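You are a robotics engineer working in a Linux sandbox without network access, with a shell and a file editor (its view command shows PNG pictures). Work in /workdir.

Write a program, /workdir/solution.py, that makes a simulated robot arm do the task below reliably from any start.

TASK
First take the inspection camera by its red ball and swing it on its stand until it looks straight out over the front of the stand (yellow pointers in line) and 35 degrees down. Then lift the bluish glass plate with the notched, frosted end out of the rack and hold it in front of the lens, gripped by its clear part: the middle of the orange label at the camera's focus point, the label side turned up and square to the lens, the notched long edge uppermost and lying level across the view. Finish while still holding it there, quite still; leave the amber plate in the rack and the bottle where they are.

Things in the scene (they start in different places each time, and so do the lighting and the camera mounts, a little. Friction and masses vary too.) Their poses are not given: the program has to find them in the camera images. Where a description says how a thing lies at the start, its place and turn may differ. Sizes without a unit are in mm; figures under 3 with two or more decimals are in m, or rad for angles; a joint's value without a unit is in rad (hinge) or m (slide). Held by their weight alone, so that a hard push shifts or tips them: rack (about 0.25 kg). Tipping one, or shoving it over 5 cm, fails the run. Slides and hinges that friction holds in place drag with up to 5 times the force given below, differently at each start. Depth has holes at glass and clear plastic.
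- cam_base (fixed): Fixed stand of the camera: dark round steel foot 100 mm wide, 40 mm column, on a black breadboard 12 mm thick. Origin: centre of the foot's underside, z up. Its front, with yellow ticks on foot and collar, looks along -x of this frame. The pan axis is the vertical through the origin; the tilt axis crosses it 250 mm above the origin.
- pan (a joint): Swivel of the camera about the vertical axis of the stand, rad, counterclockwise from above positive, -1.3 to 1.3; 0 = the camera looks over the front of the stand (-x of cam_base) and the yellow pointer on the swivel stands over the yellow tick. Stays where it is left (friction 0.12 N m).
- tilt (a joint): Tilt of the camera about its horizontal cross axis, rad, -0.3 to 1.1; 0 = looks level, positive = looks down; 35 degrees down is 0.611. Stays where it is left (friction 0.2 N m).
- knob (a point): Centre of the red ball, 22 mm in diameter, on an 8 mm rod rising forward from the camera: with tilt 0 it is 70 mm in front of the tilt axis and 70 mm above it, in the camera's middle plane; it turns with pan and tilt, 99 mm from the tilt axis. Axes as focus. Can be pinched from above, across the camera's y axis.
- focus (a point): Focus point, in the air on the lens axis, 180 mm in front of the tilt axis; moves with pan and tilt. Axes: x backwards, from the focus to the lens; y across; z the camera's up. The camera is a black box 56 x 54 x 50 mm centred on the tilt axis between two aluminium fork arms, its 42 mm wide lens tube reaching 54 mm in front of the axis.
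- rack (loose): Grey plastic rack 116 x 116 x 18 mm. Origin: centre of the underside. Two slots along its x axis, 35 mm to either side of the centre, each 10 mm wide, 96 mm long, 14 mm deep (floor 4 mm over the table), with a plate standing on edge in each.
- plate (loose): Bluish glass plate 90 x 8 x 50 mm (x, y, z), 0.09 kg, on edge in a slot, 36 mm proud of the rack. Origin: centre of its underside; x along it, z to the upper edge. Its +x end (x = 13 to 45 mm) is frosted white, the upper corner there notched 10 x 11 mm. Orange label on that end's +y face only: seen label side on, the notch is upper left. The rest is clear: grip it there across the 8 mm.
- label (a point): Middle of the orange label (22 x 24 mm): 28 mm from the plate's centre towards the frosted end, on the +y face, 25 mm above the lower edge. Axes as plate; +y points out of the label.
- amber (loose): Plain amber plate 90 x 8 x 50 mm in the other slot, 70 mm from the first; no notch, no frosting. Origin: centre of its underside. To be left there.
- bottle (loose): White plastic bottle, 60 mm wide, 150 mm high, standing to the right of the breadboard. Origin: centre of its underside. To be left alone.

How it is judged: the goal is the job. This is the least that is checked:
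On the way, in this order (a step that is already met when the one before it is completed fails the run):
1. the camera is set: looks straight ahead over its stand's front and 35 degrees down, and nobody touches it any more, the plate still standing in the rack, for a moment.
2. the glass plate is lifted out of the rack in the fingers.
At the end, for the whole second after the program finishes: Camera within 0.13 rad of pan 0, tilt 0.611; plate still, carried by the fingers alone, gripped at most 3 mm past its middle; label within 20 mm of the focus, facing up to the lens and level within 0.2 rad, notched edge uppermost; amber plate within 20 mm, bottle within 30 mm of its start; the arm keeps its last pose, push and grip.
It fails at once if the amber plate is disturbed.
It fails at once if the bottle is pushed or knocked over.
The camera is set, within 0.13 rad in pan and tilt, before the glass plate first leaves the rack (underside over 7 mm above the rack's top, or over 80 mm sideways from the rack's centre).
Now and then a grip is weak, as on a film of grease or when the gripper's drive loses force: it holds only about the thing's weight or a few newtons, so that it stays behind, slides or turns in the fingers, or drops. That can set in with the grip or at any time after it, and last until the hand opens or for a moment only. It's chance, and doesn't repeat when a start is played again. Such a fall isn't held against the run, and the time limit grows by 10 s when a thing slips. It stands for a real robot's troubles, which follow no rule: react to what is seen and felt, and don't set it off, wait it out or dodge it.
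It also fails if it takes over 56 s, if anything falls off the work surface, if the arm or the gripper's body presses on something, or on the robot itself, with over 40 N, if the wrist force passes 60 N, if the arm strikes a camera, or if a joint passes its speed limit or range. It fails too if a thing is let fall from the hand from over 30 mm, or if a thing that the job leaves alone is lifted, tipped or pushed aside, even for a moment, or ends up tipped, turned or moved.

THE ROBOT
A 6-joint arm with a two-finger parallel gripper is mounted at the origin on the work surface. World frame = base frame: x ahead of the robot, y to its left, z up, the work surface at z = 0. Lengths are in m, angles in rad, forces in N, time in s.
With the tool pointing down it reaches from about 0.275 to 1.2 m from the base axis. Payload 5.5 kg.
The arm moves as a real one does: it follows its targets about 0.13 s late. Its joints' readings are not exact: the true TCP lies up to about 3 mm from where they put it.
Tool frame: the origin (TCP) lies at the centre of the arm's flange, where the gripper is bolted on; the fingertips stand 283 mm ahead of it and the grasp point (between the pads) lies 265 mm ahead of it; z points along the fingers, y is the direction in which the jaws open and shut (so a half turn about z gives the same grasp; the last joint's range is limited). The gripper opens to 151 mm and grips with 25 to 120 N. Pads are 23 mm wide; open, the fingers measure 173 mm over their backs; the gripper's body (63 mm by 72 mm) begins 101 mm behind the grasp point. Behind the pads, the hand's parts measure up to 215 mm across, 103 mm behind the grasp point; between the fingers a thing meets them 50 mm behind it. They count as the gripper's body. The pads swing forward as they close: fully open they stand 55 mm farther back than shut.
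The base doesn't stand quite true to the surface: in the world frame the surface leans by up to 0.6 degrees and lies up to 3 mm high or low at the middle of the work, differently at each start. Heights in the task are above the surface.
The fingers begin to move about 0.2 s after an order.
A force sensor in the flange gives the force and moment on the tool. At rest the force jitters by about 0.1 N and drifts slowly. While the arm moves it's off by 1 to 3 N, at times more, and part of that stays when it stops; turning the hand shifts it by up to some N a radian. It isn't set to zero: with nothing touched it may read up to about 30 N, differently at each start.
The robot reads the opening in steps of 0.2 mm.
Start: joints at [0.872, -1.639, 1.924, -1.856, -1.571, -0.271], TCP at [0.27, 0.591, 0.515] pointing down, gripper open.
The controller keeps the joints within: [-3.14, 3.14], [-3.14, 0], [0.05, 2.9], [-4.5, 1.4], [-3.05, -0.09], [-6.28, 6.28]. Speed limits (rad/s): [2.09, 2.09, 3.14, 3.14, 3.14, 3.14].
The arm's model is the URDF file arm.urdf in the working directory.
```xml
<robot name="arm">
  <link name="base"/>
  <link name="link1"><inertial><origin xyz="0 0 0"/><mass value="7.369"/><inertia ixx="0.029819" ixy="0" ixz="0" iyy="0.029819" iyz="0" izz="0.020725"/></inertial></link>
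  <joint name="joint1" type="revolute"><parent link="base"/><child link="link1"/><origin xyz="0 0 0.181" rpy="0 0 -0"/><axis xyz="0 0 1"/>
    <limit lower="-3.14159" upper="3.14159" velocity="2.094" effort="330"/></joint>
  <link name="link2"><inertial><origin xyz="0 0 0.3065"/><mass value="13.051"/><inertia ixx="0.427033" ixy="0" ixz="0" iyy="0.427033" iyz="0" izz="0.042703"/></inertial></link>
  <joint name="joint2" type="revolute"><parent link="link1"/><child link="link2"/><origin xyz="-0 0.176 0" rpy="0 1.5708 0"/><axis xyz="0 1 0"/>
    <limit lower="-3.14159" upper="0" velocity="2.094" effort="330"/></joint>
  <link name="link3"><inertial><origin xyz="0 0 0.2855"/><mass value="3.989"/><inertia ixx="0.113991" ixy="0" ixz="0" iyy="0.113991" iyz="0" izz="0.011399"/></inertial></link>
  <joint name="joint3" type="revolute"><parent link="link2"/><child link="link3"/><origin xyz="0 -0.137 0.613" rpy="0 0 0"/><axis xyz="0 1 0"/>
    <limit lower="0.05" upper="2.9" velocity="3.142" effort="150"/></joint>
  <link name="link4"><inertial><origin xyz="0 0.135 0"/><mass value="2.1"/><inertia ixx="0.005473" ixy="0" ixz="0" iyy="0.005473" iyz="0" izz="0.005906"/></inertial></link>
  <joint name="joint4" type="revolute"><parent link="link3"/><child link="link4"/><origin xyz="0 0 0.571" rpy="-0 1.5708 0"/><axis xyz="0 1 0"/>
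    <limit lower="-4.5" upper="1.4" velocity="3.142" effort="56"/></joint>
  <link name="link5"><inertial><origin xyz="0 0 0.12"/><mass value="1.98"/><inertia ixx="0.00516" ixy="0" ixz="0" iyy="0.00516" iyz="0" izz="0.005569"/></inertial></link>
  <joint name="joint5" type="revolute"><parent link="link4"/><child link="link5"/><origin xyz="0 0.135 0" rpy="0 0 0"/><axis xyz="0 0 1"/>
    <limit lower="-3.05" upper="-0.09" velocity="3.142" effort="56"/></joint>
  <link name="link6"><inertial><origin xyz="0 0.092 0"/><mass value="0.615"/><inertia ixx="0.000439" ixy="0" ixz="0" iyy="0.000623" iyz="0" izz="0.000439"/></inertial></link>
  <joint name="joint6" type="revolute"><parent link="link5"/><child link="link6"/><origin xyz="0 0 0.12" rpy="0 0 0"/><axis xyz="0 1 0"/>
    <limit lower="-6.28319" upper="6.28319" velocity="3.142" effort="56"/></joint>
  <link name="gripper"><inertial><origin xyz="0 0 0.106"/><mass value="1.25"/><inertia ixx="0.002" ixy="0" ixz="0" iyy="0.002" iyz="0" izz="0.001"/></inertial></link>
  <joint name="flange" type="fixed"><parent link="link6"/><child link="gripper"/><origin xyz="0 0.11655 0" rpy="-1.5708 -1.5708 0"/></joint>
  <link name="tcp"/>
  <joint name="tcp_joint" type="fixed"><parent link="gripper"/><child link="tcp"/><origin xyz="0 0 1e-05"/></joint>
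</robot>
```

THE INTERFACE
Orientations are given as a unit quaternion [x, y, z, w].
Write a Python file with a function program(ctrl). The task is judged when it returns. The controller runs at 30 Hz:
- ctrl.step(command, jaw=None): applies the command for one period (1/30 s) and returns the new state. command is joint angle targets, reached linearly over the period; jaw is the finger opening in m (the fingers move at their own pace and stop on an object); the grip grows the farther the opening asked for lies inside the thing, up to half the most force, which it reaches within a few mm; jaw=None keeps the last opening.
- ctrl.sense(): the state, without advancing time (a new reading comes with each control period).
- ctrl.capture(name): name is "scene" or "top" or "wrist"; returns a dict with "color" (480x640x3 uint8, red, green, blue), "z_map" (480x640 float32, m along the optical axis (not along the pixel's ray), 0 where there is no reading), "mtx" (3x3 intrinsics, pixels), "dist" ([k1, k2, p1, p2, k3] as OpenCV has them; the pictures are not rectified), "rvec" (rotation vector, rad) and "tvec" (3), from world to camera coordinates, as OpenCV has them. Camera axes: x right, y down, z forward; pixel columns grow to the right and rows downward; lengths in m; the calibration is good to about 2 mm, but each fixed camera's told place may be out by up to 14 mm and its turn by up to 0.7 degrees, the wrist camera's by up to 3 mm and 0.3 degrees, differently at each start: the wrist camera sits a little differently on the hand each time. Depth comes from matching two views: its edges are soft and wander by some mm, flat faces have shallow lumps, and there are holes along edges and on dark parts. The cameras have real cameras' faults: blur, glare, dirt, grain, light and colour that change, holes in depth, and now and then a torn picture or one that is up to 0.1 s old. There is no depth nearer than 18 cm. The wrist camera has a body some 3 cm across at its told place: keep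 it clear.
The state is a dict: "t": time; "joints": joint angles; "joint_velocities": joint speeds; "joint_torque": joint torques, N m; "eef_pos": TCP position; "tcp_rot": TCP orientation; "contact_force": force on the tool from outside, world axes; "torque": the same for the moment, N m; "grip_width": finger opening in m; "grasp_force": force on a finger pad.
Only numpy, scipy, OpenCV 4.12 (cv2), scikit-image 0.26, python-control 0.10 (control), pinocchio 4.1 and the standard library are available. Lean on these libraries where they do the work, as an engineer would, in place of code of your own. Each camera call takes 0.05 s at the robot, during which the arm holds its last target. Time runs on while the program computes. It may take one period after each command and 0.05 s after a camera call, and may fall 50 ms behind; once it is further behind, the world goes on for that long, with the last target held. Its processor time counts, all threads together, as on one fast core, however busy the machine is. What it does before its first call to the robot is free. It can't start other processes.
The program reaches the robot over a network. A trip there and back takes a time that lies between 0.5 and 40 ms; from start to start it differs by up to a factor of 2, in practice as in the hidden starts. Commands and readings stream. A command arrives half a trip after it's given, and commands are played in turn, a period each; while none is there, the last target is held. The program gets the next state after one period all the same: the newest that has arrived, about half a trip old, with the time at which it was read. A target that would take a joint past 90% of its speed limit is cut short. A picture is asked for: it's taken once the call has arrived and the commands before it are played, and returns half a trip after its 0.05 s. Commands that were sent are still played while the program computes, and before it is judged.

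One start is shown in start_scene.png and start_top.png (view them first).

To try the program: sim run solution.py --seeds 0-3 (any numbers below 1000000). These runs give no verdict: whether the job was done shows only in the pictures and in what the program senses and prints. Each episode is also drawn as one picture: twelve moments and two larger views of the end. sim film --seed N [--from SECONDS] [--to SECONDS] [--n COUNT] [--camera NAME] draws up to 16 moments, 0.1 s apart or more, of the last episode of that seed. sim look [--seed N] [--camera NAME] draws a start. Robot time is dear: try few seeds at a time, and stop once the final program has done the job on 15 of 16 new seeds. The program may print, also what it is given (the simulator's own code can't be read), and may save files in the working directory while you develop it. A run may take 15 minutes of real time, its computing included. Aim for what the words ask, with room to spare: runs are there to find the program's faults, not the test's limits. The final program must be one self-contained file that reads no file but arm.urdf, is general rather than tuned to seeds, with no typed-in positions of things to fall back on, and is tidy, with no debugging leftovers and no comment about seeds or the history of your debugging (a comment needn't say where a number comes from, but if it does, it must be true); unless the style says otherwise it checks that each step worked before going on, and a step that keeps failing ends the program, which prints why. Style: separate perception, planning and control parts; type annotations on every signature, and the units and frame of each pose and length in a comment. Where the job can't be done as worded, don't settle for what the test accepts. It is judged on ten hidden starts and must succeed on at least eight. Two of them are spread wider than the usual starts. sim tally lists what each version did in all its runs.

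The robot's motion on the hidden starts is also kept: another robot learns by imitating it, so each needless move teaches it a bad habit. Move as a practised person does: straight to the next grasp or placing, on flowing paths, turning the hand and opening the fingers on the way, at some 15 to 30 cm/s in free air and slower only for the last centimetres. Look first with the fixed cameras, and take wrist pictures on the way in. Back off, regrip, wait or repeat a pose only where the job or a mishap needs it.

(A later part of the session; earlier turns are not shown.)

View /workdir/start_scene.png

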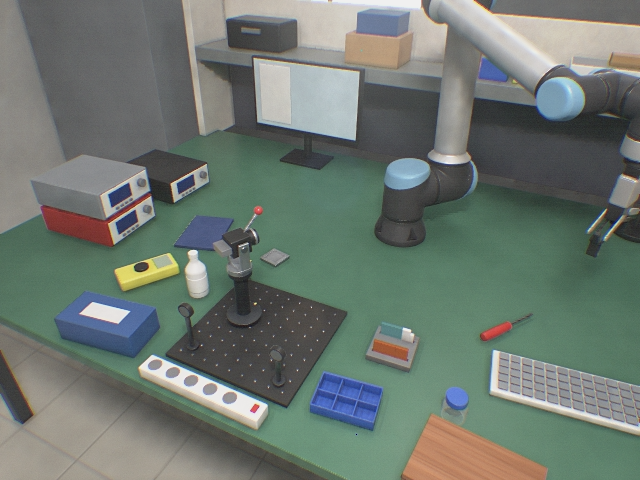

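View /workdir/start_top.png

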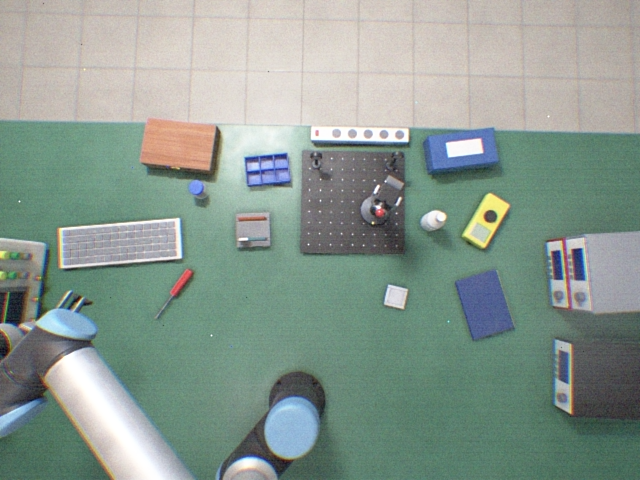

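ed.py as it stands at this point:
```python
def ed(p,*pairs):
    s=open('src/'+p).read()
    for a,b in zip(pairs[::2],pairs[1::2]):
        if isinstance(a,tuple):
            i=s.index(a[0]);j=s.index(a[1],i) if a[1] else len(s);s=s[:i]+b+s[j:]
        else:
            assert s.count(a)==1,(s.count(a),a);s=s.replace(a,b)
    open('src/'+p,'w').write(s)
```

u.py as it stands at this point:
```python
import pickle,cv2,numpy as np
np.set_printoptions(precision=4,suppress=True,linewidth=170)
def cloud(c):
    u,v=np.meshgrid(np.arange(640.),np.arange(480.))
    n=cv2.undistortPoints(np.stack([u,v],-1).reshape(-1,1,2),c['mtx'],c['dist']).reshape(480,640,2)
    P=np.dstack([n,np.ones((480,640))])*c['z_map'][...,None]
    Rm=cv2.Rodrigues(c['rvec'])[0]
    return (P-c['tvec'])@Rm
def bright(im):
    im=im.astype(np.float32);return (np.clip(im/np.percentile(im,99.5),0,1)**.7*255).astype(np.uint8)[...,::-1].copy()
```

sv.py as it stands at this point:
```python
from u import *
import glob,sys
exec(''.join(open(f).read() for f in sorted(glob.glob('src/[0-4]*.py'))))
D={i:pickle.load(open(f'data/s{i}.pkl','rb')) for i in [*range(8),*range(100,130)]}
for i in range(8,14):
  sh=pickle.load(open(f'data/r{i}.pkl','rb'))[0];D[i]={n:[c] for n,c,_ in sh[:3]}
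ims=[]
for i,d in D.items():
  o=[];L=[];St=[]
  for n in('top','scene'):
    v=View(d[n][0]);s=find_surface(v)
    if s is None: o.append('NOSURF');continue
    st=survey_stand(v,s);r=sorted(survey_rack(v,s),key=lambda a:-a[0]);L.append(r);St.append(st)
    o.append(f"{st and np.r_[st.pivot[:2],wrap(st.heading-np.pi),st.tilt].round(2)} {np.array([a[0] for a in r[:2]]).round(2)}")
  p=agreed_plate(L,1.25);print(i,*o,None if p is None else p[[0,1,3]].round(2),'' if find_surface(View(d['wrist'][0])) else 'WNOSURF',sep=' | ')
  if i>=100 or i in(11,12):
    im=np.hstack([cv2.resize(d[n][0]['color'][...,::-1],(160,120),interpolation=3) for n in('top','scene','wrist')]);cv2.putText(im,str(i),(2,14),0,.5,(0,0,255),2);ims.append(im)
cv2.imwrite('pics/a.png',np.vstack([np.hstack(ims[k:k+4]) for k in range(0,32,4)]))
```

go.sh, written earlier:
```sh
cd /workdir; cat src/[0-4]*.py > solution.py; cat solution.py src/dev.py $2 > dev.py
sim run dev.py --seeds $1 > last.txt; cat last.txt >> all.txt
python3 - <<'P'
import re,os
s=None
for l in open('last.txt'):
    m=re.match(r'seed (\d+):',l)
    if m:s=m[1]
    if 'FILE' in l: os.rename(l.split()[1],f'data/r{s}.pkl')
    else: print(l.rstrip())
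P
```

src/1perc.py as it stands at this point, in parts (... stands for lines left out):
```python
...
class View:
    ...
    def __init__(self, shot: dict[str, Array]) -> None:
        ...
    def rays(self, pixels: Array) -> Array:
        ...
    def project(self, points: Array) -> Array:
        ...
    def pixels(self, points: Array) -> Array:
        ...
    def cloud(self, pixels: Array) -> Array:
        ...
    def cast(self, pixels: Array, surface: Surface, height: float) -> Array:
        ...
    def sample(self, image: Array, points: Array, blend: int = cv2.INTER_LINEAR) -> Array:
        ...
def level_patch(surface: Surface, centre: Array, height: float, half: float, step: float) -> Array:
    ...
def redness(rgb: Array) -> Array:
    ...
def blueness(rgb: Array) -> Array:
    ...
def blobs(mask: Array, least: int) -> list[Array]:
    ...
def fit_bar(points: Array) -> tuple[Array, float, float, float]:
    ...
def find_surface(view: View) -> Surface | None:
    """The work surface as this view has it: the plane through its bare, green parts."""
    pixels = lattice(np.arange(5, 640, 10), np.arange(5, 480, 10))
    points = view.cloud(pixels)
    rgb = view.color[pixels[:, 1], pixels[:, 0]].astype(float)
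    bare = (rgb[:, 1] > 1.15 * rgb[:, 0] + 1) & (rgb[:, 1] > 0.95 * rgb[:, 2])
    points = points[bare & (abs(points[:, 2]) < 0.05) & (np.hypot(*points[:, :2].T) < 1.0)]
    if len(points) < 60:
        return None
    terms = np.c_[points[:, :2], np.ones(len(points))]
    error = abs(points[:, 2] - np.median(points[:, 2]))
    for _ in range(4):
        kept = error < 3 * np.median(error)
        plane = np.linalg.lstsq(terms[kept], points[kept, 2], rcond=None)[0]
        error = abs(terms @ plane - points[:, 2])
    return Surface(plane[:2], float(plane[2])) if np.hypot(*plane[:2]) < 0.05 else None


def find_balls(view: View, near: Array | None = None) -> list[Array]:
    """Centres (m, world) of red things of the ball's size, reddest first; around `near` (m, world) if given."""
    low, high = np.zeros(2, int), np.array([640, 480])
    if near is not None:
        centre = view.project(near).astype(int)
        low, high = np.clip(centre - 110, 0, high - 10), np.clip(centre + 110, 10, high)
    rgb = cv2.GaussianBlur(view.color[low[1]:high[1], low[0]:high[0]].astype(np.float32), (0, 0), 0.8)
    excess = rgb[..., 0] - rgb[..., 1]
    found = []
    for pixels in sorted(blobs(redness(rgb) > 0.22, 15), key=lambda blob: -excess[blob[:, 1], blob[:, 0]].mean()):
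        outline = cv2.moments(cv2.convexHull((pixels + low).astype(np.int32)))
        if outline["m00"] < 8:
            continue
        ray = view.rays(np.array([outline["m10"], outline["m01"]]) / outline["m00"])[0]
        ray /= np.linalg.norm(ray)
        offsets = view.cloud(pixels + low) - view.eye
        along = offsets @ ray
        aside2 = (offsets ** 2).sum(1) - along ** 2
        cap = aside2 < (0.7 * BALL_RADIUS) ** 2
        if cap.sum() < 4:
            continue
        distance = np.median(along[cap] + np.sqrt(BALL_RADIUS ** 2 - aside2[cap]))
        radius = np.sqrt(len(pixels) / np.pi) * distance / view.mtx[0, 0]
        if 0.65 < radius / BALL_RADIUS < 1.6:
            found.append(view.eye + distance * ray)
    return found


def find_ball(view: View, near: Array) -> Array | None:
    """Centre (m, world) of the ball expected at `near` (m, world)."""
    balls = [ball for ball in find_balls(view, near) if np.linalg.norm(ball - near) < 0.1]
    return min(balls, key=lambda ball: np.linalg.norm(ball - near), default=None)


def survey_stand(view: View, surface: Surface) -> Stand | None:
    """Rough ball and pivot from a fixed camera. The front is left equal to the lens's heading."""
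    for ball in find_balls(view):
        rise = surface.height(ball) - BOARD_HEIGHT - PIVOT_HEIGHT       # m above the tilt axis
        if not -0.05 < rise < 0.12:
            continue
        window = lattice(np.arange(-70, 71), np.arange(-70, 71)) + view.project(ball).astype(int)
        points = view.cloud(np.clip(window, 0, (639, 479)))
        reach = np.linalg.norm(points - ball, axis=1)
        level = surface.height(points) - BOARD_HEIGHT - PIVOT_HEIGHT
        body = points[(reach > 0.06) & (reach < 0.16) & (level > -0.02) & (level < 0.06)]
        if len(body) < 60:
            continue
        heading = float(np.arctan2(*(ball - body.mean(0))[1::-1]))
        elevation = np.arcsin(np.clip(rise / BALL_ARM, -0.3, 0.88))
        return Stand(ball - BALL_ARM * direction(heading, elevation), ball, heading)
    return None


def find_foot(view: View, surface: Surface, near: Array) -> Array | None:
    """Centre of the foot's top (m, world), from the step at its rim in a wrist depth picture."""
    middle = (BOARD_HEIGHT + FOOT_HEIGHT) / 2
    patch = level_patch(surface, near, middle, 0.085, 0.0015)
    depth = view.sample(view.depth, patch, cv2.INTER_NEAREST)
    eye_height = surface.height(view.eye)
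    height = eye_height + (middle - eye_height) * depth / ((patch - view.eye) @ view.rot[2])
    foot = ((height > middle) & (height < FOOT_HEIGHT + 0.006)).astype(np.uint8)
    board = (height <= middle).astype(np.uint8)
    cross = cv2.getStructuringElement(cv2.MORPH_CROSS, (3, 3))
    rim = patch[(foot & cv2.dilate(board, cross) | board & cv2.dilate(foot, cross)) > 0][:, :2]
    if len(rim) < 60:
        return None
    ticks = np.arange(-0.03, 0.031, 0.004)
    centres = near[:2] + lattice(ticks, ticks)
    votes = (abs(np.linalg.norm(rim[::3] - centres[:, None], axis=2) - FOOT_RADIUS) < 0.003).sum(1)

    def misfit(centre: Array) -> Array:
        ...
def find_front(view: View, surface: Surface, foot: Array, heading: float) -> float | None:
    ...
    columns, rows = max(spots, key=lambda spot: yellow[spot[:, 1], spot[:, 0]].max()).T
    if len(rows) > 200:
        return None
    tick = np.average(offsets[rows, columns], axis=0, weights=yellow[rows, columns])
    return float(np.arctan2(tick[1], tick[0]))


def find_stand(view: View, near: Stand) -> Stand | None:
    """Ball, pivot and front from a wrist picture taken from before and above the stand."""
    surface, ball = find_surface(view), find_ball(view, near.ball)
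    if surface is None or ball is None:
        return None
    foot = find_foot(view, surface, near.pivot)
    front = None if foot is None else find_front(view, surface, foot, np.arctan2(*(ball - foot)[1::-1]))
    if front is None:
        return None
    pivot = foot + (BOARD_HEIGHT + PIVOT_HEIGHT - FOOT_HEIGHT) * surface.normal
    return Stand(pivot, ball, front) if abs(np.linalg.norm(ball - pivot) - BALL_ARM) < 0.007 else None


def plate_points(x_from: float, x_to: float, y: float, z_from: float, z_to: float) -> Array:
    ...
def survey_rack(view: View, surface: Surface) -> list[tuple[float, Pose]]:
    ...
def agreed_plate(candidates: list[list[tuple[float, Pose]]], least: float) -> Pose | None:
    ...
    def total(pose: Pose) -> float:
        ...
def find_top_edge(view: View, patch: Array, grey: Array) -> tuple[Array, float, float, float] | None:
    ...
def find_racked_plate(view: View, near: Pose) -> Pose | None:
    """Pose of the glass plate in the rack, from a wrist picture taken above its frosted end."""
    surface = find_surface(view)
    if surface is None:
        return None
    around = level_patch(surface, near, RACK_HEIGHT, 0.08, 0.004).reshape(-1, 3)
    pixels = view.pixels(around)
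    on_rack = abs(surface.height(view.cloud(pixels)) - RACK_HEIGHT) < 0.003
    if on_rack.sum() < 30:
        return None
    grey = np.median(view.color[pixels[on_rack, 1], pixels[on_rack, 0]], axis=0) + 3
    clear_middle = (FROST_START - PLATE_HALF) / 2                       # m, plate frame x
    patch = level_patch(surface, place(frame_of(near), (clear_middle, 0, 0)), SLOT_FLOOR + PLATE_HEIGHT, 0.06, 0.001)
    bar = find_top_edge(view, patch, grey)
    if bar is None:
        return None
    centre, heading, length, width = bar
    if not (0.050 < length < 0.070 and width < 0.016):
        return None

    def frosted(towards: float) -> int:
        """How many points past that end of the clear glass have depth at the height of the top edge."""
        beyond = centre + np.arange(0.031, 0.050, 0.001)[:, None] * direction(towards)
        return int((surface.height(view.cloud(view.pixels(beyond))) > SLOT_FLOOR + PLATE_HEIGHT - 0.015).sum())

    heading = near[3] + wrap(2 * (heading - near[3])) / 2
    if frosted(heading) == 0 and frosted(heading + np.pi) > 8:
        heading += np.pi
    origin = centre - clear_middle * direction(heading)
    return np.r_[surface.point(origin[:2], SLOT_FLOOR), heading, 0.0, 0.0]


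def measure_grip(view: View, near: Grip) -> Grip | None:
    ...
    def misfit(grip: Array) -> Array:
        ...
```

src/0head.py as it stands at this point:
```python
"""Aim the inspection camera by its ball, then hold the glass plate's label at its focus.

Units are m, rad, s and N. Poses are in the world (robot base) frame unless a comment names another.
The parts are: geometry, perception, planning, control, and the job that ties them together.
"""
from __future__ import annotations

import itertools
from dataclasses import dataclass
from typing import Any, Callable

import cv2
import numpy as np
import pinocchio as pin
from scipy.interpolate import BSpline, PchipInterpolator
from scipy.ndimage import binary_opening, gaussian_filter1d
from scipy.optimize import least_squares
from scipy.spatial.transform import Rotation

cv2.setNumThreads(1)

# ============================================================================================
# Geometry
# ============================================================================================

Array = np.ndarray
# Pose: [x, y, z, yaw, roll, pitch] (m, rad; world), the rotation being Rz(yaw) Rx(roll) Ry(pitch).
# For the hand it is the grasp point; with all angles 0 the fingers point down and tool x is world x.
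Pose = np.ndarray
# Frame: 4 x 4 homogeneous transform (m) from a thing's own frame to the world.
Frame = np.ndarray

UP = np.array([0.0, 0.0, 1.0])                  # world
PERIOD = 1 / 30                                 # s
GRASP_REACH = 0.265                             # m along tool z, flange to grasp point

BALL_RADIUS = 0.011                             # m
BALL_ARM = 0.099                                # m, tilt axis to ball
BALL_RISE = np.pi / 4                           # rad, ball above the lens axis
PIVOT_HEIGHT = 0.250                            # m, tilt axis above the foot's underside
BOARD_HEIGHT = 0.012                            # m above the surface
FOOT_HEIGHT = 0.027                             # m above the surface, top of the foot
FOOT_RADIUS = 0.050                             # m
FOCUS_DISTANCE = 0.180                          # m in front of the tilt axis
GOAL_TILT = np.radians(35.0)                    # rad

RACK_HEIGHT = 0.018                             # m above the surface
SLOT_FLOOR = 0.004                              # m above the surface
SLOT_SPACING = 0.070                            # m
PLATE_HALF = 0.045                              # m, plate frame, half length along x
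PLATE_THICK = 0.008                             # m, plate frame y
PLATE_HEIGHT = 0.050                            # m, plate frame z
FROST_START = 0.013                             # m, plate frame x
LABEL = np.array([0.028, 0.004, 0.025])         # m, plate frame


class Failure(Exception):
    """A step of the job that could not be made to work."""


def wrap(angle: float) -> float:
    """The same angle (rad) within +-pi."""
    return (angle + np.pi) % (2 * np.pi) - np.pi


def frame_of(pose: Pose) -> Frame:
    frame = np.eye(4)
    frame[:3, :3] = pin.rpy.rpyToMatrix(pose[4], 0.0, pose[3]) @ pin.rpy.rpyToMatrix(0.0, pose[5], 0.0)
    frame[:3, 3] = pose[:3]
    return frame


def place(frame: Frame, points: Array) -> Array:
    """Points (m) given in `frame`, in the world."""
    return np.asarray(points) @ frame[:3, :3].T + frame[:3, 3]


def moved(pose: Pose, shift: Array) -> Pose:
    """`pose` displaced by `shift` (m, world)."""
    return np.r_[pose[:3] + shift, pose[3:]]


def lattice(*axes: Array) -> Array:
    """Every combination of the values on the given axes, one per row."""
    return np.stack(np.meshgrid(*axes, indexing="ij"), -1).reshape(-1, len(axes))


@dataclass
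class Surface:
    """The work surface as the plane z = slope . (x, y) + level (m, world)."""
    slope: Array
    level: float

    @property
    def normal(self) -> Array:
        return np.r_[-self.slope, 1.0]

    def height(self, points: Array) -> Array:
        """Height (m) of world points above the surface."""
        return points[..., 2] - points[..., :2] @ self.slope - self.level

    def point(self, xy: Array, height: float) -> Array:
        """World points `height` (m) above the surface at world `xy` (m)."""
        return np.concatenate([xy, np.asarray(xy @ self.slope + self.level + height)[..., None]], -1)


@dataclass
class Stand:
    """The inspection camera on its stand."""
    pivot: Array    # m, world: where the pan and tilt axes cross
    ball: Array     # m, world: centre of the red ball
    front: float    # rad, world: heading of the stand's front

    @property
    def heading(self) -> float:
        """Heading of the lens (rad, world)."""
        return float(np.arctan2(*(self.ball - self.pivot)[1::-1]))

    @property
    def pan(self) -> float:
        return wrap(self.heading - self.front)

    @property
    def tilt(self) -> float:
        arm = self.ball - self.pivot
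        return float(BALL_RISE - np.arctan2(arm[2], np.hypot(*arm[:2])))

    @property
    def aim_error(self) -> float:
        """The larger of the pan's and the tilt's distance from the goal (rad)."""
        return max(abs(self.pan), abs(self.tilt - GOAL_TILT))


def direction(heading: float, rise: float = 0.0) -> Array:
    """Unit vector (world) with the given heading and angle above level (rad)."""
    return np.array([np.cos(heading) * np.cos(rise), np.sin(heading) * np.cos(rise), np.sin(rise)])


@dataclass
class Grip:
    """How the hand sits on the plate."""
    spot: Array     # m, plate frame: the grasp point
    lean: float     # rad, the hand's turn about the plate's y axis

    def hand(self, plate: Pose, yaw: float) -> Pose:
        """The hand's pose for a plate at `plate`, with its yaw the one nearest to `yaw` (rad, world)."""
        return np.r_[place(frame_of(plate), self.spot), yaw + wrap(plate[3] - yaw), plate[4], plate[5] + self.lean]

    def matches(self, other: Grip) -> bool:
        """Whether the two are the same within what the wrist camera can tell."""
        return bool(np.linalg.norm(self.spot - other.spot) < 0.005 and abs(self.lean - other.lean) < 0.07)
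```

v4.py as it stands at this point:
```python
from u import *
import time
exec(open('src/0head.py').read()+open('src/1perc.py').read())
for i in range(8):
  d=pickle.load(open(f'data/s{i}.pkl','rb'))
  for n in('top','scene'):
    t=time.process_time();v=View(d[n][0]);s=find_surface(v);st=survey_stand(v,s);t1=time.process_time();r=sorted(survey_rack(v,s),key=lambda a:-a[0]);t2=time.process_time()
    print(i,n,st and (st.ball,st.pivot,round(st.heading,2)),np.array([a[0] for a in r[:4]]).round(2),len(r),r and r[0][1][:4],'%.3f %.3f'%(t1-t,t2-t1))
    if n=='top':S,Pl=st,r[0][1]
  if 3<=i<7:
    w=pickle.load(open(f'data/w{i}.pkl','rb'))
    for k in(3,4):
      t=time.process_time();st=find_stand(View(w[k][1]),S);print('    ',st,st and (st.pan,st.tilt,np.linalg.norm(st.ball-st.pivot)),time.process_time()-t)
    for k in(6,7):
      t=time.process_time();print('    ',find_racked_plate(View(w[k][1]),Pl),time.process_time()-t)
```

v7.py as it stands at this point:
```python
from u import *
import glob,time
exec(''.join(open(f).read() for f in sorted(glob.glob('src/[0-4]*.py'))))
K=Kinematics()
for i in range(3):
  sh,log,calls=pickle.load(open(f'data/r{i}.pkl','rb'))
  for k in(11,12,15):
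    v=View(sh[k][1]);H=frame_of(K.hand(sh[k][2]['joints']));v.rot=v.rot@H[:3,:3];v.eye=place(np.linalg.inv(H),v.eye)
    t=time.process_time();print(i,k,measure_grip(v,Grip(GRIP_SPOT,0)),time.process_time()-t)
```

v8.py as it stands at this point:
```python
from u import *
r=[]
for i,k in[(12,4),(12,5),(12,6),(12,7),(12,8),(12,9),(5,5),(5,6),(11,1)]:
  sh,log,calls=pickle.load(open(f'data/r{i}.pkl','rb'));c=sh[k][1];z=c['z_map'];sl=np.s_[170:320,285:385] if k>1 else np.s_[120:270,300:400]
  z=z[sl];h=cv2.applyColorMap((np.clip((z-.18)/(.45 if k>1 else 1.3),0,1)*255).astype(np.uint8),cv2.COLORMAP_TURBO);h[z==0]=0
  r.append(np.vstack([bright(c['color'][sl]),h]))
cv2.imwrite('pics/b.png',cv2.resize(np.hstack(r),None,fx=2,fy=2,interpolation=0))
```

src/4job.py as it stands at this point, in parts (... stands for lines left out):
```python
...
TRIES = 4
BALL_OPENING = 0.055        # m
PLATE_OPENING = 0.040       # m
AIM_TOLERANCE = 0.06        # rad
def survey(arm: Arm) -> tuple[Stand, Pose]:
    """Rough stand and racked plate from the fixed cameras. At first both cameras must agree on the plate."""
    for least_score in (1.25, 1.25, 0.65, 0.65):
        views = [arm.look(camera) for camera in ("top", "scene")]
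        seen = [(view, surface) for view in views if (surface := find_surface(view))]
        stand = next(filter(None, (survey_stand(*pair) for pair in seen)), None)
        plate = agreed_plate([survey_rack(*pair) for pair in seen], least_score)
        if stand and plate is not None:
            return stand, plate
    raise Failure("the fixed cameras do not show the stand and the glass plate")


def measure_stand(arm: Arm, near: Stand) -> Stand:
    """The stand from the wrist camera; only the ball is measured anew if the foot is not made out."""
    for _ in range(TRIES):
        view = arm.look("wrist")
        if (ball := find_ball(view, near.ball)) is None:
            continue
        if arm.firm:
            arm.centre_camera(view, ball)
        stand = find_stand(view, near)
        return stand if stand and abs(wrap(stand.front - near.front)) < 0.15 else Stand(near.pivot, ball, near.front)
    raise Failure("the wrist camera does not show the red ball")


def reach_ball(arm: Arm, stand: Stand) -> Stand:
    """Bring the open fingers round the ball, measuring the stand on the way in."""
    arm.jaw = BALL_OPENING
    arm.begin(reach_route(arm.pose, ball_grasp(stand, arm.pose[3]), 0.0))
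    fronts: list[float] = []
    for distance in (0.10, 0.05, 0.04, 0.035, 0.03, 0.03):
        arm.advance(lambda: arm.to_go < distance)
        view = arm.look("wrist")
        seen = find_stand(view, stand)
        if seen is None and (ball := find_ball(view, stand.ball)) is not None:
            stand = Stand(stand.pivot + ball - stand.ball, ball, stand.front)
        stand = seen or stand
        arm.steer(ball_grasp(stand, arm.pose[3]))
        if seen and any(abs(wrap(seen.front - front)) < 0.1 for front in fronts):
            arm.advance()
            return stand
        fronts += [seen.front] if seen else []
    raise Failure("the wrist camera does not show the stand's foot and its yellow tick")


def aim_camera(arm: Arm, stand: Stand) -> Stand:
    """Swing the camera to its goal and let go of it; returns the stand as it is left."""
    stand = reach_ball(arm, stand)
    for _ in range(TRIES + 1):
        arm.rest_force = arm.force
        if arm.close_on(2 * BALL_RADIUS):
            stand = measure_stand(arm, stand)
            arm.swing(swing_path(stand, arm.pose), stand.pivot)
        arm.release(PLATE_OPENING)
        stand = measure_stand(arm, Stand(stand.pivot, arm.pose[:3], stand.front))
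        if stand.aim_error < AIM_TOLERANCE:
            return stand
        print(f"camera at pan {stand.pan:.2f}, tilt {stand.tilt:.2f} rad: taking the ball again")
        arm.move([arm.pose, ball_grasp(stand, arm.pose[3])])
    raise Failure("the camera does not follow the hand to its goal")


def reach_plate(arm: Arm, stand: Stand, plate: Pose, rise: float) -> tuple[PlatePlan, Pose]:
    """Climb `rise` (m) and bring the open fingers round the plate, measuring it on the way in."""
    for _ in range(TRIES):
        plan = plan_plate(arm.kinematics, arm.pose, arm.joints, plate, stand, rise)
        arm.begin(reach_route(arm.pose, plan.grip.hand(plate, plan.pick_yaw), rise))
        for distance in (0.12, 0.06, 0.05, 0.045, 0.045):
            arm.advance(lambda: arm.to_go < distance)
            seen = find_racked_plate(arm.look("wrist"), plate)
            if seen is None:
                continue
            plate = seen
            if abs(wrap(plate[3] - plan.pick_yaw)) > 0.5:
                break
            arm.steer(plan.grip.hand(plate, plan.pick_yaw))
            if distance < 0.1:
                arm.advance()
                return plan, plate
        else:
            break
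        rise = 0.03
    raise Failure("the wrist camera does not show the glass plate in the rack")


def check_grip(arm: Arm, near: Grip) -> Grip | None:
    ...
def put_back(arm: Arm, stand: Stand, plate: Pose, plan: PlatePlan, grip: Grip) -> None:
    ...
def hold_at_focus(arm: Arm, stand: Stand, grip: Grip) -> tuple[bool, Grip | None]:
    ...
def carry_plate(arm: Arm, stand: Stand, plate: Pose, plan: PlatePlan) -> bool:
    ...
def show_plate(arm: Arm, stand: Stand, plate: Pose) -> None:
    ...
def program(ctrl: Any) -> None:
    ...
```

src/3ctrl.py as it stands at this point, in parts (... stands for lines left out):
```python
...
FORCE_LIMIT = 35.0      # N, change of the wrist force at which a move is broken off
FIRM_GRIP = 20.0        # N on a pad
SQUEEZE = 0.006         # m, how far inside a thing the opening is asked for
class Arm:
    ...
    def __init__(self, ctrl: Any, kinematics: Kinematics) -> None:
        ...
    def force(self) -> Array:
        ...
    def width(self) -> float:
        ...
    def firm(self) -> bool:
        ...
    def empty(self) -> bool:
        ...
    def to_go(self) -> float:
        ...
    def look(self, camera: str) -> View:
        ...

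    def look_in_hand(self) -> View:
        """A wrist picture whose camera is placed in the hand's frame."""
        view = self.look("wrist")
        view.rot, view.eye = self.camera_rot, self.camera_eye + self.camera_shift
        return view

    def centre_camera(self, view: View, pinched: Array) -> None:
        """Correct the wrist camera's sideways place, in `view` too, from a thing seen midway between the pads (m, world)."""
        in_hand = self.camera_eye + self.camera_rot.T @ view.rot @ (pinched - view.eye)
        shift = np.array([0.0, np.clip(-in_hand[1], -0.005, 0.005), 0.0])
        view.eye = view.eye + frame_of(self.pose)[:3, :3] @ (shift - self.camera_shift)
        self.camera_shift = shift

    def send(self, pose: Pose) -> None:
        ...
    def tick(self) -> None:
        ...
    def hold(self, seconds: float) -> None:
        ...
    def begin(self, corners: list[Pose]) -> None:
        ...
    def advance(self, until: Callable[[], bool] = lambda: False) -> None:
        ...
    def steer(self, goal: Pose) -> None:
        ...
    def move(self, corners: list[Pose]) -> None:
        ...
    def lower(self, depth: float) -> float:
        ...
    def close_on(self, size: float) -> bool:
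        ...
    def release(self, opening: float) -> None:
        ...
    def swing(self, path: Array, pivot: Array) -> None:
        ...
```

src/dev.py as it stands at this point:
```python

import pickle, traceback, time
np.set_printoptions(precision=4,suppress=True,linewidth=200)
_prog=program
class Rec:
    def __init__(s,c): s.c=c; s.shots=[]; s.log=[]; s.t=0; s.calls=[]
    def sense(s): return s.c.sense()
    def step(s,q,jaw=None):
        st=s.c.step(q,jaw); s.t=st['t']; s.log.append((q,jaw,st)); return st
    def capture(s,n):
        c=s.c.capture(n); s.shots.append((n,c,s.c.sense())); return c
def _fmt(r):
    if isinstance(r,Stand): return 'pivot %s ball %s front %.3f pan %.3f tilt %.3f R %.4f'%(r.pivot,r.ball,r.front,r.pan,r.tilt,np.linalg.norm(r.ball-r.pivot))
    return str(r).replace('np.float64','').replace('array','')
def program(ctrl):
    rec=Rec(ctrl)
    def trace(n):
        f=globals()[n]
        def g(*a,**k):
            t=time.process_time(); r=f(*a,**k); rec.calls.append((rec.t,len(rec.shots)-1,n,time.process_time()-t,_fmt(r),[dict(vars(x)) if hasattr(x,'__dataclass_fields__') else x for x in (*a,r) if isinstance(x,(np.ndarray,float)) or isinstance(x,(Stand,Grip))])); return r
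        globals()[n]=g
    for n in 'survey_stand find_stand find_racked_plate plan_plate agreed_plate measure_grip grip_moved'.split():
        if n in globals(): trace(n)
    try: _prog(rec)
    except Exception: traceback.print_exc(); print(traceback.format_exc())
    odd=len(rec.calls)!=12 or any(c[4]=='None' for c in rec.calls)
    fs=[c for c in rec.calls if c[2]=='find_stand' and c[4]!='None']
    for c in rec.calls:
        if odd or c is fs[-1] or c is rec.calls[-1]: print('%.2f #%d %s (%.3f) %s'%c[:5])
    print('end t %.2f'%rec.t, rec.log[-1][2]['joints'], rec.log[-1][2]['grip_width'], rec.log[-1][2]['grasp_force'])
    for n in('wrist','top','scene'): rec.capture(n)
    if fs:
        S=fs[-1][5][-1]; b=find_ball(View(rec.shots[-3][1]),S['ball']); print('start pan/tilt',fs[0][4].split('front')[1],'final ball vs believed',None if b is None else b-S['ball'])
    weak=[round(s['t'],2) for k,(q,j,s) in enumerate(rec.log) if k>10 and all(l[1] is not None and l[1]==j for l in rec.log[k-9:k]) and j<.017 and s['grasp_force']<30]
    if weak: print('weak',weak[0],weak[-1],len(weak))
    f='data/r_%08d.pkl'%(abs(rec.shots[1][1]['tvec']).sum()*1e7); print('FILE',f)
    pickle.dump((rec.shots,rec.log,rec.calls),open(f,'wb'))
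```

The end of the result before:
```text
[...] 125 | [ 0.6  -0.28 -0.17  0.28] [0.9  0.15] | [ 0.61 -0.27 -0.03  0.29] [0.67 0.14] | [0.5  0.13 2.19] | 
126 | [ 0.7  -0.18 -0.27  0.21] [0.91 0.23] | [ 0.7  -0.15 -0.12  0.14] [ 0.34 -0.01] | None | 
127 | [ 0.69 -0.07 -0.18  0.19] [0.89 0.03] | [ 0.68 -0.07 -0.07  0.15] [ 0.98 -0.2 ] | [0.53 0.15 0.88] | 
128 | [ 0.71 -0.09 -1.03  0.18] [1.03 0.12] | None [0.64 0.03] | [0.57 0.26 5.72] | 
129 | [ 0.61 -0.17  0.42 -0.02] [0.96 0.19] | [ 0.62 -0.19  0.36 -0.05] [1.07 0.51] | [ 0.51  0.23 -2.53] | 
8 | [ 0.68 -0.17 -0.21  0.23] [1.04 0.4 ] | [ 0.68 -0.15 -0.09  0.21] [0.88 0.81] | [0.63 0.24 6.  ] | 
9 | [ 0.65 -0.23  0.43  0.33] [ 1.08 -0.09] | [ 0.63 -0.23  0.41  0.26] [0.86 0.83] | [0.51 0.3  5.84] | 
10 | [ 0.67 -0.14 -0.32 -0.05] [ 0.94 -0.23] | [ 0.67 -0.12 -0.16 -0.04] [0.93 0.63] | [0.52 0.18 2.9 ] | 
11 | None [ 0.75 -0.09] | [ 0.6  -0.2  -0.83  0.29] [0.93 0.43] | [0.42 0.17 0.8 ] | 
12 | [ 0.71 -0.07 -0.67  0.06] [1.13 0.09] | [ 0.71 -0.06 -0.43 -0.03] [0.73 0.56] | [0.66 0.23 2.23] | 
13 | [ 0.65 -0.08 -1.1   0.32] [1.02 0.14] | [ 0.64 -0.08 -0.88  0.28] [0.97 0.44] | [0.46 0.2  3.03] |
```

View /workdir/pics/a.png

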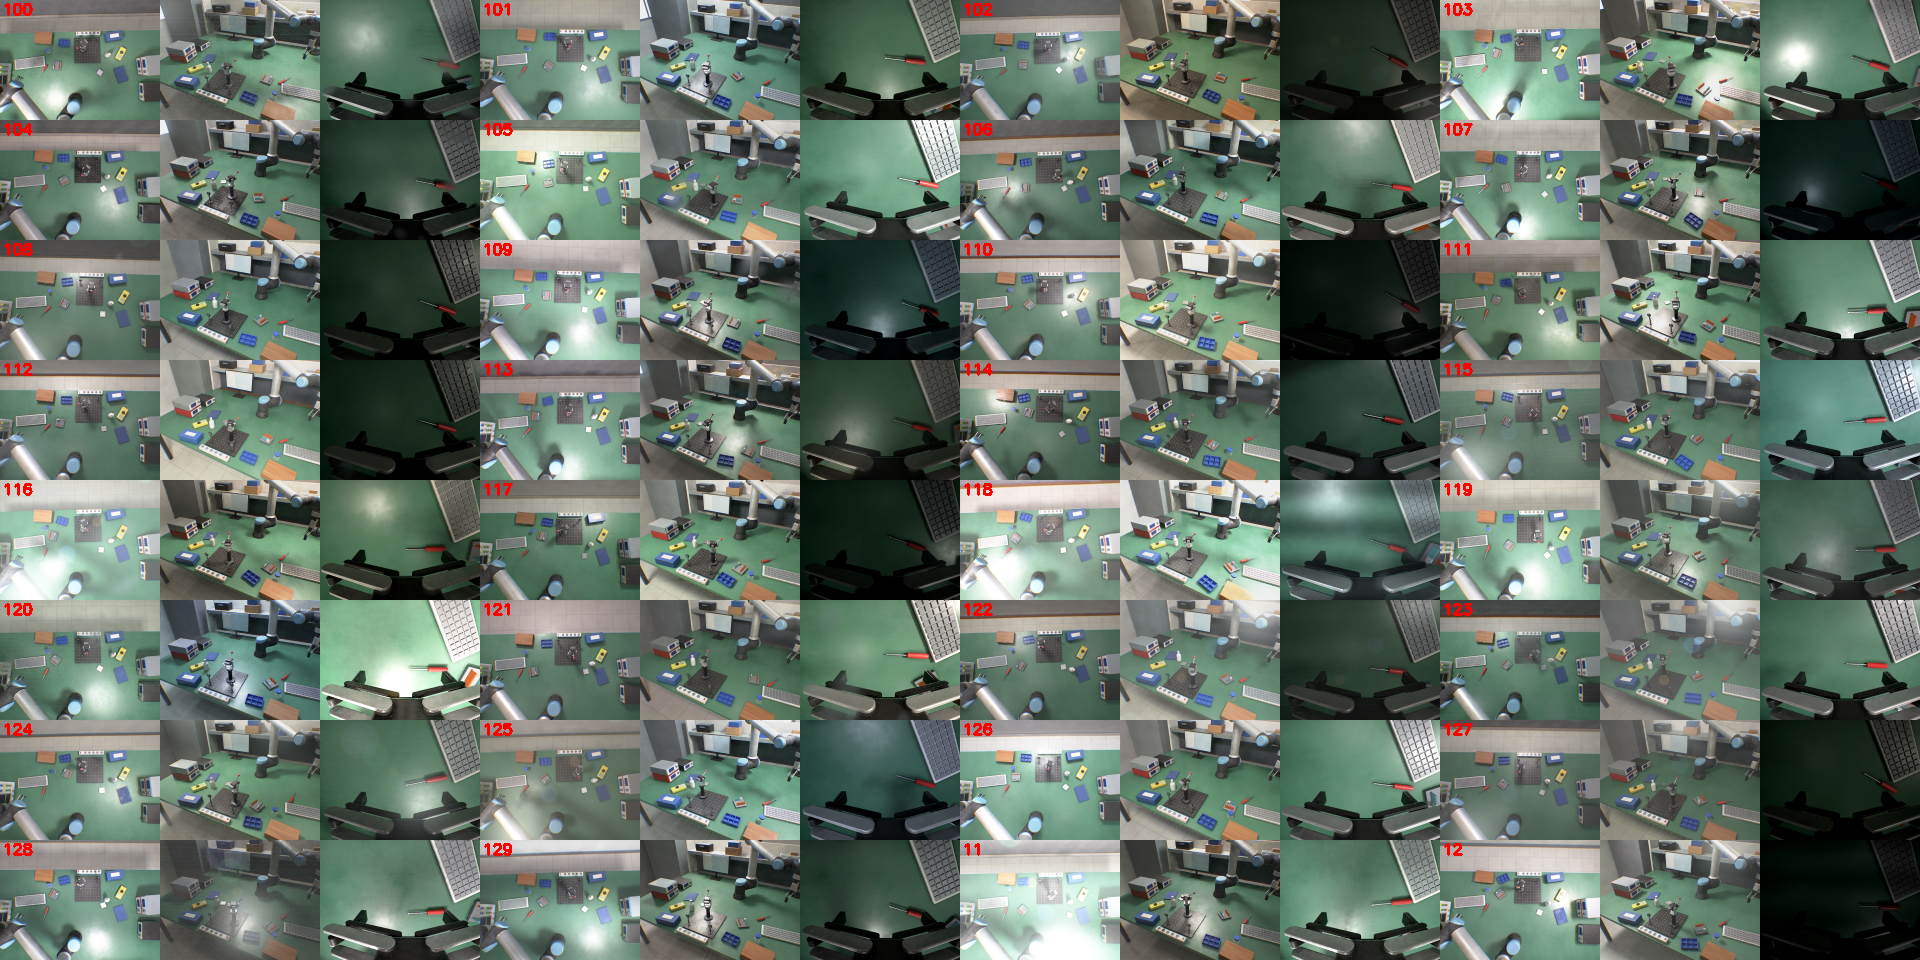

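```bash
cd /workdir; cp src/1perc.py old_perc.py; python3 - <<'E'
from ed import ed
ed('1perc.py',('def find_balls(','    excess ='),'''def find_red_balls(view: View) -> list[Array]:
    """Centres (m, world) of red things of the ball's size, reddest first."""
    rgb = cv2.GaussianBlur(view.color.astype(np.float32), (0, 0), 0.8)
    red = redness(rgb)
''',
'''    for pixels in sorted(blobs(redness(rgb) > 0.22, 15), key=lambda blob: -excess[blob[:, 1], blob[:, 0]].mean()):
''','''    patches = blobs(red > 0.22, 15) + blobs((red > 0.06) & (excess > 15), 15)      # plain, and washed out by glare
    for pixels in sorted(patches, key=lambda patch: -excess[patch[:, 1], patch[:, 0]].mean()):
''',
('        outline = cv2.moments','        ray /= np'),'''        ray = view.rays(pixels.mean(0))[0]
''','view.cloud(pixels + low)','view.cloud(pixels)','for ball in find_balls(view):','for ball in find_red_balls(view):',
('def find_ball(','def survey_stand'),'''def find_ball(view: View, near: Array) -> Array | None:
    """Centre (m, world) of the ball expected at `near` (m, world), by its shape: the hand's shadow hides its colour."""
    def across(offsets: Array, centre: Array) -> Array:
        """Offsets (m) in the plane square to the line of sight to `centre`, as world vectors."""
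        return offsets @ null_space((centre - view.eye)[None]).T

    ticks = np.arange(-0.05, 0.051, 0.002)
    tops = view.cloud(view.pixels(near + across(lattice(ticks, ticks), near)))
    tops = tops[np.linalg.norm(tops - near, axis=1) < 0.065]
    if not len(tops):
        return None
    centres = tops + BALL_RADIUS * (tops - view.eye) / np.linalg.norm(tops - view.eye, axis=1, keepdims=True)
    disc = lattice(*[np.linspace(-0.8, 0.8, 7)] * 2) * BALL_RADIUS
    disc = disc[np.linalg.norm(disc, axis=1) < 0.86 * BALL_RADIUS]
    towards = (view.eye - near) / np.linalg.norm(view.eye - near)
    caps = centres[:, None] + across(disc, near) + np.sqrt(BALL_RADIUS ** 2 - (disc ** 2).sum(1))[:, None] * towards
    rings = centres[:, None] + across(1.35 * BALL_RADIUS * direction(np.arange(12) * np.pi / 6, np.zeros(12))[:2].T, near)

    def on_surface(points: Array, within: float) -> Array:
        """Per row of world points, the share that lies `within` (m) of the depth seen."""
        seen = view.sample(view.depth, points, cv2.INTER_NEAREST)
        return (abs(seen - (points - view.eye) @ view.rot[2]) < within).mean(1)

    score = on_surface(caps, 0.0015) - 0.4 * on_surface(rings, 0.012)
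    centre = centres[score.argmax()]
    ticks = np.arange(-0.011, 0.0111, 0.0008)
    points = view.cloud(view.pixels(centre + across(lattice(ticks, ticks), centre)))
    points = points[(np.linalg.norm(points - centre, axis=1) < BALL_RADIUS + 0.003) & ((points - centre) @ towards > 0.003)]
    if score.max() < 0.3 or len(points) < 100:
        return None

    def misfit(shift: Array) -> Array:
        return np.linalg.norm(points - centre - shift, axis=1) - BALL_RADIUS

    return centre + least_squares(misfit, np.zeros(3), loss="soft_l1", f_scale=0.001, x_scale=0.001, ftol=1e-4).x


''',
'def find_stand(view: View, near: Stand)','def find_stand(view: View, ball: Array, near: Array)',
'''"""Ball, pivot and front from a wrist picture taken from before and above the stand."""
    surface, ball = find_surface(view), find_ball(view, near.ball)
    if surface is None or ball is None:''','''"""The stand that bears `ball`, its pivot expected at `near` (m, world), from a wrist picture of its front."""
    surface = find_surface(view)
    if surface is None:''','find_foot(view, surface, near.pivot)','find_foot(view, surface, near)')
ed('0head.py','from scipy.ndimage','from scipy.linalg import null_space\nfrom scipy.ndimage')
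E
cat > v9.py <<'E'
from u import *
import glob,time
O={};exec(open('src/0head.py').read().replace('from __future__ import annotations','').replace('other: Grip','other')+open('old_perc.py').read(),O)
exec(''.join(open(f).read() for f in sorted(glob.glob('src/[0-4]*.py'))).replace("    centre = centres[score.argmax()]\n","    centre = centres[score.argmax()];global SC;SC=(score.max(),score[np.linalg.norm(centres-centre,axis=1)>.01].max(initial=0))\n"))
rng=np.random.default_rng(0)
for i in range(14):
  sh,log,calls=pickle.load(open(f'data/r{i}.pkl','rb'));o=[]
  for c in calls:
    if c[2]=='find_stand':
      v=View(sh[c[1]][1]);b=O['find_ball'](v,c[5][-1]['ball']);t=time.process_time();n=find_ball(v,b+rng.uniform(-.02,.02,3));t=time.process_time()-t
      o.append(f"{None if n is None else (v.rot@(n-b)*1000).round(1)} {SC[0]:.2f}/{SC[1]:.2f}")
  print(i,*o,'%.3f'%t,sep=' | ')
E
python3 v9.py
```

```text
0 | [-0.1  0.   0.1] 0.72/0.33 | [-0.   0.2 -0.1] 0.62/0.11 | [-0.4  0.3 -0. ] 0.70/0.37 | [-0.2  0.1 -0.1] 0.78/0.32 | 0.005
1 | [-0.8  0.5  0. ] 0.73/0.29 | [-0.4  0.1 -0. ] 0.73/0.08 | [-0.3 -0.2 -0. ] 0.73/0.28 | [-0.6  0.1 -0. ] 0.94/0.19 | 0.004
2 | [ 0.2 -0.  -0. ] 0.70/0.11 | [ 0.3  0.1 -0.1] 0.78/0.36 | [ 0.1  0.  -0. ] 0.81/0.43 | [ 0.   0.2 -0.1] 0.84/0.31 | 0.005
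3 | [ 1.1 -0.8 -0.1] 0.64/0.08 | [ 0.3 -0.7 -0.1] 0.59/0.25 | [ 0.3 -0.3 -0.1] 0.81/0.42 | [ 0.4 -0.2 -0. ] 0.70/0.30 | 0.004
4 | [-0.1 -0.9 -0.1] 0.73/0.08 | [ 0.2 -0.4 -0. ] 0.70/0.15 | [ 1.4 -0.8 -0.1] 0.77/0.14 | [ 0.3 -0.1 -0. ] 0.75/0.30 | 0.004
5 | [-0.1  0.3  0. ] 0.68/0.35 | [ 0.1  0.5 -0.1] 0.73/0.19 | [ 0.   0.3 -0.1] 0.50/0.07 | [-0.8 -0.1  0. ] 0.75/0.19 | 0.004
6 | [-1.5 -0.4 -0.1] 0.86/0.41 | [-1.  -0.6 -0.1] 0.78/0.08 | [-1.2  0.1 -0.1] 0.78/0.14 | [-0.2  0.2 -0.1] 0.83/0.38 | 0.005
7 | [ 0.2 -0.  -0. ] 0.72/0.08 | [-0.  -0.3  0.1] 0.59/0.41 | [-0.5 -0.5 -0. ] 0.72/0.11 | [ 0.1 -0.2  0. ] 0.72/0.19 | 0.004
8 | [0.3 0.3 0. ] 0.68/0.10 | [-0.4  0.2  0.1] 0.81/0.38 | [-0.4  0.  -0.1] 0.72/0.12 | [ 0.1  0.2 -0. ] 0.78/0.16 | 0.004
9 | [-0.  -0.3 -0.1] 0.65/0.08 | [-0.   0.2 -0. ] 0.80/0.31 | [-0.9 -0.1 -0.1] 0.58/0.10 | [ 0.1 -0.1 -0. ] 0.70/0.24 | 0.004
10 | [-0.4 -0.6 -0. ] 0.70/0.11 | [-0.5 -0.3  0. ] 0.76/0.38 | [-0.6 -0.2 -0. ] 0.69/0.19 | [ 0.1  0.2 -0. ] 0.76/0.24 | 0.005
11 | [ 0.1 -0.2 -0.1] 0.64/0.41 | [ 0.4  0.  -0. ] 0.78/0.08 | [-0.4 -0.  -0.1] 0.59/0.12 | [ 0.4  0.1 -0.1] 0.80/0.35 | 0.005
12 | [-0.1 -0.4 -0.2] 0.68/0.43 | [ 0.  -0.6 -0.1] 0.65/0.11 | [-0.6 -1.5 -0.2] 0.64/0.08 | [-0.5 -0.9  0.1] 0.76/0.24 | 0.004
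13 | [ 0.   0.1 -0. ] 0.76/0.34 | [-0.4  0.6  0. ] 0.89/0.32 | [-1.6 -0.6  0. ] 0.75/0.11 | [ 0.1 -0.1 -0.1] 0.83/0.19 | 0.005
```

```bash
cd /workdir; python3 - <<'E'
from ed import ed
ed('1perc.py','score.max() < 0.3','score.max() < 0.47')
ed('4job.py',' At first both cameras must agree on the plate.','','(1.25, 1.25, 0.65, 0.65)','(0.85, 0.85, 0.6, 0.6)',
('def measure_stand','def reach_ball'),'''def measure_stand(arm: Arm, near: Stand, pictures: int) -> Stand | None:
    """The stand seen from the grasp; only the ball is measured anew if the foot is not made out."""
    for _ in range(pictures):
        view = arm.look("wrist")
        ball = find_ball(view, near.ball)
        if ball is None or abs(np.linalg.norm(ball - near.pivot) - BALL_ARM) > 0.008:
            continue
        if arm.firm:
            ball = ball + arm.centre_camera(view, ball)
        stand = find_stand(view, ball, near.pivot)
        if stand is None or abs(wrap(stand.front - near.front)) > 0.12:
            return Stand(near.pivot, ball, near.front)
        return Stand(stand.pivot, ball, near.front + wrap(stand.front - near.front) / 2)
    return None


''',
('        seen = find_stand(view, stand)','        arm.steer(ball'),'''        if (ball := find_ball(view, stand.ball)) is None:
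            continue
        stand = Stand(stand.pivot + ball - stand.ball, ball, stand.front)
        seen = find_stand(view, ball, stand.pivot)
        stand = seen or stand
''',
"does not show the stand's foot and its yellow tick","does not show the ball, the stand's foot and its yellow tick",
'(0.10, 0.05, 0.04, 0.035, 0.03, 0.03)','(0.10, 0.055, 0.045, 0.04, 0.035, 0.035, 0.035, 0.035)',
'stand = measure_stand(arm, stand)','stand = measure_stand(arm, stand, 2) or stand',
'''Stand(stand.pivot, arm.pose[:3], stand.front))
''','''Stand(stand.pivot, arm.pose[:3], stand.front), 8)
        if stand is None:
            raise Failure("the wrist camera does not show the ball after the swing")
''',
'(0.12, 0.06, 0.05, 0.045, 0.045)','(0.12, 0.06, 0.05, 0.045, 0.04, 0.04, 0.04)',
)
ed('3ctrl.py',('    def centre_camera','    def send('),'''    def centre_camera(self, view: View, pinched: Array) -> Array:
        """Correct the wrist camera's sideways place from a thing seen midway between the pads (m, world).

        `view` is corrected too; the change (m, world) is returned.
        """
        in_hand = self.camera_eye + self.camera_rot.T @ view.rot @ (pinched - view.eye)
        shift = np.array([0.0, np.clip(-in_hand[1], -0.005, 0.005), 0.0])
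        change = frame_of(self.pose)[:3, :3] @ (shift - self.camera_shift)
        view.eye, self.camera_shift = view.eye + change, shift
        return change

''')
ed('dev.py',"'survey_stand ","'find_ball survey_stand ","!=12","!=16",("    if fs:","    weak="),"")
E
python3 sv.py | grep -i -e none -e nosurf -e '^11 ' -e '^128'; bash go.sh 107,110,112,118,120,127
```

```text
102 | [ 0.7  -0.17  0.09  0.04] [0.87 0.18] | [ 0.68 -0.18  0.18  0.08] [0.04 0.02] | None | 
126 | [ 0.7  -0.18 -0.27  0.21] [0.91 0.23] | [ 0.7  -0.15 -0.12  0.14] [ 0.34 -0.01] | None | 
128 | [ 0.71 -0.09 -1.04  0.18] [1.03 0.12] | [ 0.71 -0.06 -0.72  0.1 ] [0.64 0.03] | [0.57 0.26 5.72] | 
11 | [ 0.58 -0.19 -1.08  0.29] [ 0.75 -0.09] | [ 0.6  -0.2  -0.83  0.29] [0.93 0.43] | [0.42 0.17 0.8 ] | 
seed 107: ran (16.44 s, 0.08 s of it while the program computed)
  peaks (forces smoothed over 0.04 s; joint_speed as a share of its limit): {'wrist_N': 11.11, 'joint_speed': 0.66}
  printed:
    done: the label is held at the focus
    7.35 #6 find_stand (0.006) pivot [ 0.63   -0.1221  0.2603] ball [ 0.5335 -0.1087  0.2783] front 3.007 pan -0.003 tilt 0.603 R 0.0990
    14.76 #11 measure_grip (0.007) Grip(spot=([-0.009,  0.   ,  0.038]), lean=(0.0083439672879913))
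    end t 14.76 [-0.8377 -2.392   2.7019 -2.3634 -1.1963  0.9618] 0.005376 59.75813090801239
seed 110: ran (15.75 s, 0.12 s of it while the program computed)
  peaks (forces smoothed over 0.04 s; joint_speed as a share of its limit): {'wrist_N': 14.3, 'joint_speed': 0.65}
  printed:
    done: the label is held at the focus
    7.22 #6 find_stand (0.008) pivot [ 0.7016 -0.1003  0.2655] ball [ 0.6038 -0.1017  0.2836] front -3.126 pan -0.001 tilt 0.603 R 0.0994
    14.04 #11 measure_grip (0.005) Grip(spot=([-0.0095,  0.    ,  0.0381]), lean=(0.006988504492908349))
    end t 14.04 [-0.7522 -2.1359  2.6214 -2.5165 -1.1684 -5.3807] 0.005152 60.00009477138519
seed 112: ran (16.73 s, 0.12 s of it while the program computed)
  peaks (forces smoothed over 0.04 s; joint_speed as a share of its limit): {'wrist_N': 15.03, 'joint_speed': 0.64}
  printed:
    done: the label is held at the focus
    7.66 #6 find_stand (0.004) pivot [ 0.6975 -0.1292  0.262 ] ball [ 0.6102 -0.0851  0.2802] front 2.693 pan -0.019 tilt 0.601 R 0.0995
    15.02 #11 measure_grip (0.004) Grip(spot=([-0.01  ,  0.    ,  0.0382]), lean=(0.013672164776068389))
    end t 15.02 [-0.2731 -1.922   2.5622 -2.8021 -1.6819 -4.5487] 0.005152 59.98799264431
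seed 118: ran (17.52 s, 0.07 s of it while the program computed)
  peaks (forces smoothed over 0.04 s; joint_speed as a share of its limit): {'wrist_N': 11.52, 'joint_speed': 0.41}
  printed:
    done: the label is held at the focus
    7.97 #6 find_stand (0.004) pivot [ 0.6396 -0.1668  0.2612] ball [ 0.5456 -0.1406  0.2784] front 2.875 pan -0.005 tilt 0.611 R 0.0990
    15.84 #11 measure_grip (0.007) Grip(spot=([-0.0088,  0.    ,  0.0378]), lean=(-0.004470297849283801))
    end t 15.84 [-0.7477 -2.2606  2.6932 -2.56   -1.305  -5.1116] 0.005376 59.781378507614136
seed 120: ran (16.57 s, 0.06 s of it while the program computed)
  peaks (forces smoothed over 0.04 s; joint_speed as a share of its limit): {'wrist_N': 16.54, 'joint_speed': 0.67}
  printed:
    done: the label is held at the focus
    7.33 #6 find_stand (0.008) pivot [ 0.6727 -0.1453  0.2581] ball [ 0.5753 -0.1348  0.2764] front 3.020 pan 0.013 tilt 0.600 R 0.0997
    14.90 #11 measure_grip (0.006) Grip(spot=([-0.0095,  0.    ,  0.0385]), lean=(0.02946552049516553))
    end t 14.90 [-0.8086 -2.1943  2.6577 -2.5151 -1.1977  0.9611] 0.005376 59.77672040462494
seed 127: ran (15.98 s, 0.06 s of it while the program computed)
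  peaks (forces smoothed over 0.04 s; joint_speed as a share of its limit): {'wrist_N': 16.09, 'joint_speed': 0.66}
  printed:
    done: the label is held at the focus
    7.09 #6 find_stand (0.004) pivot [ 0.6875 -0.0854  0.2604] ball [ 0.5907 -0.0866  0.2784] front -3.131 pan 0.001 tilt 0.602 R 0.0984
    14.31 #11 measure_grip (0.005) Grip(spot=([-0.0097,  0.    ,  0.0383]), lean=(0.023099187195505022))
    end t 14.31 [-0.7465 -2.1858  2.6476 -2.4931 -1.1701  0.9048] 0.005376 59.80001091957092
seed 107 drawn, picture: /workdir/pics/film_68_107.png
seed 110 drawn, picture: /workdir/pics/film_68_110.png
seed 112 drawn, picture: /workdir/pics/film_68_112.png
seed 118 drawn, picture: /workdir/pics/film_68_118.png
seed 120 drawn, picture: /workdir/pics/film_68_120.png
seed 127 drawn, picture: /workdir/pics/film_68_127.png
6 run
```

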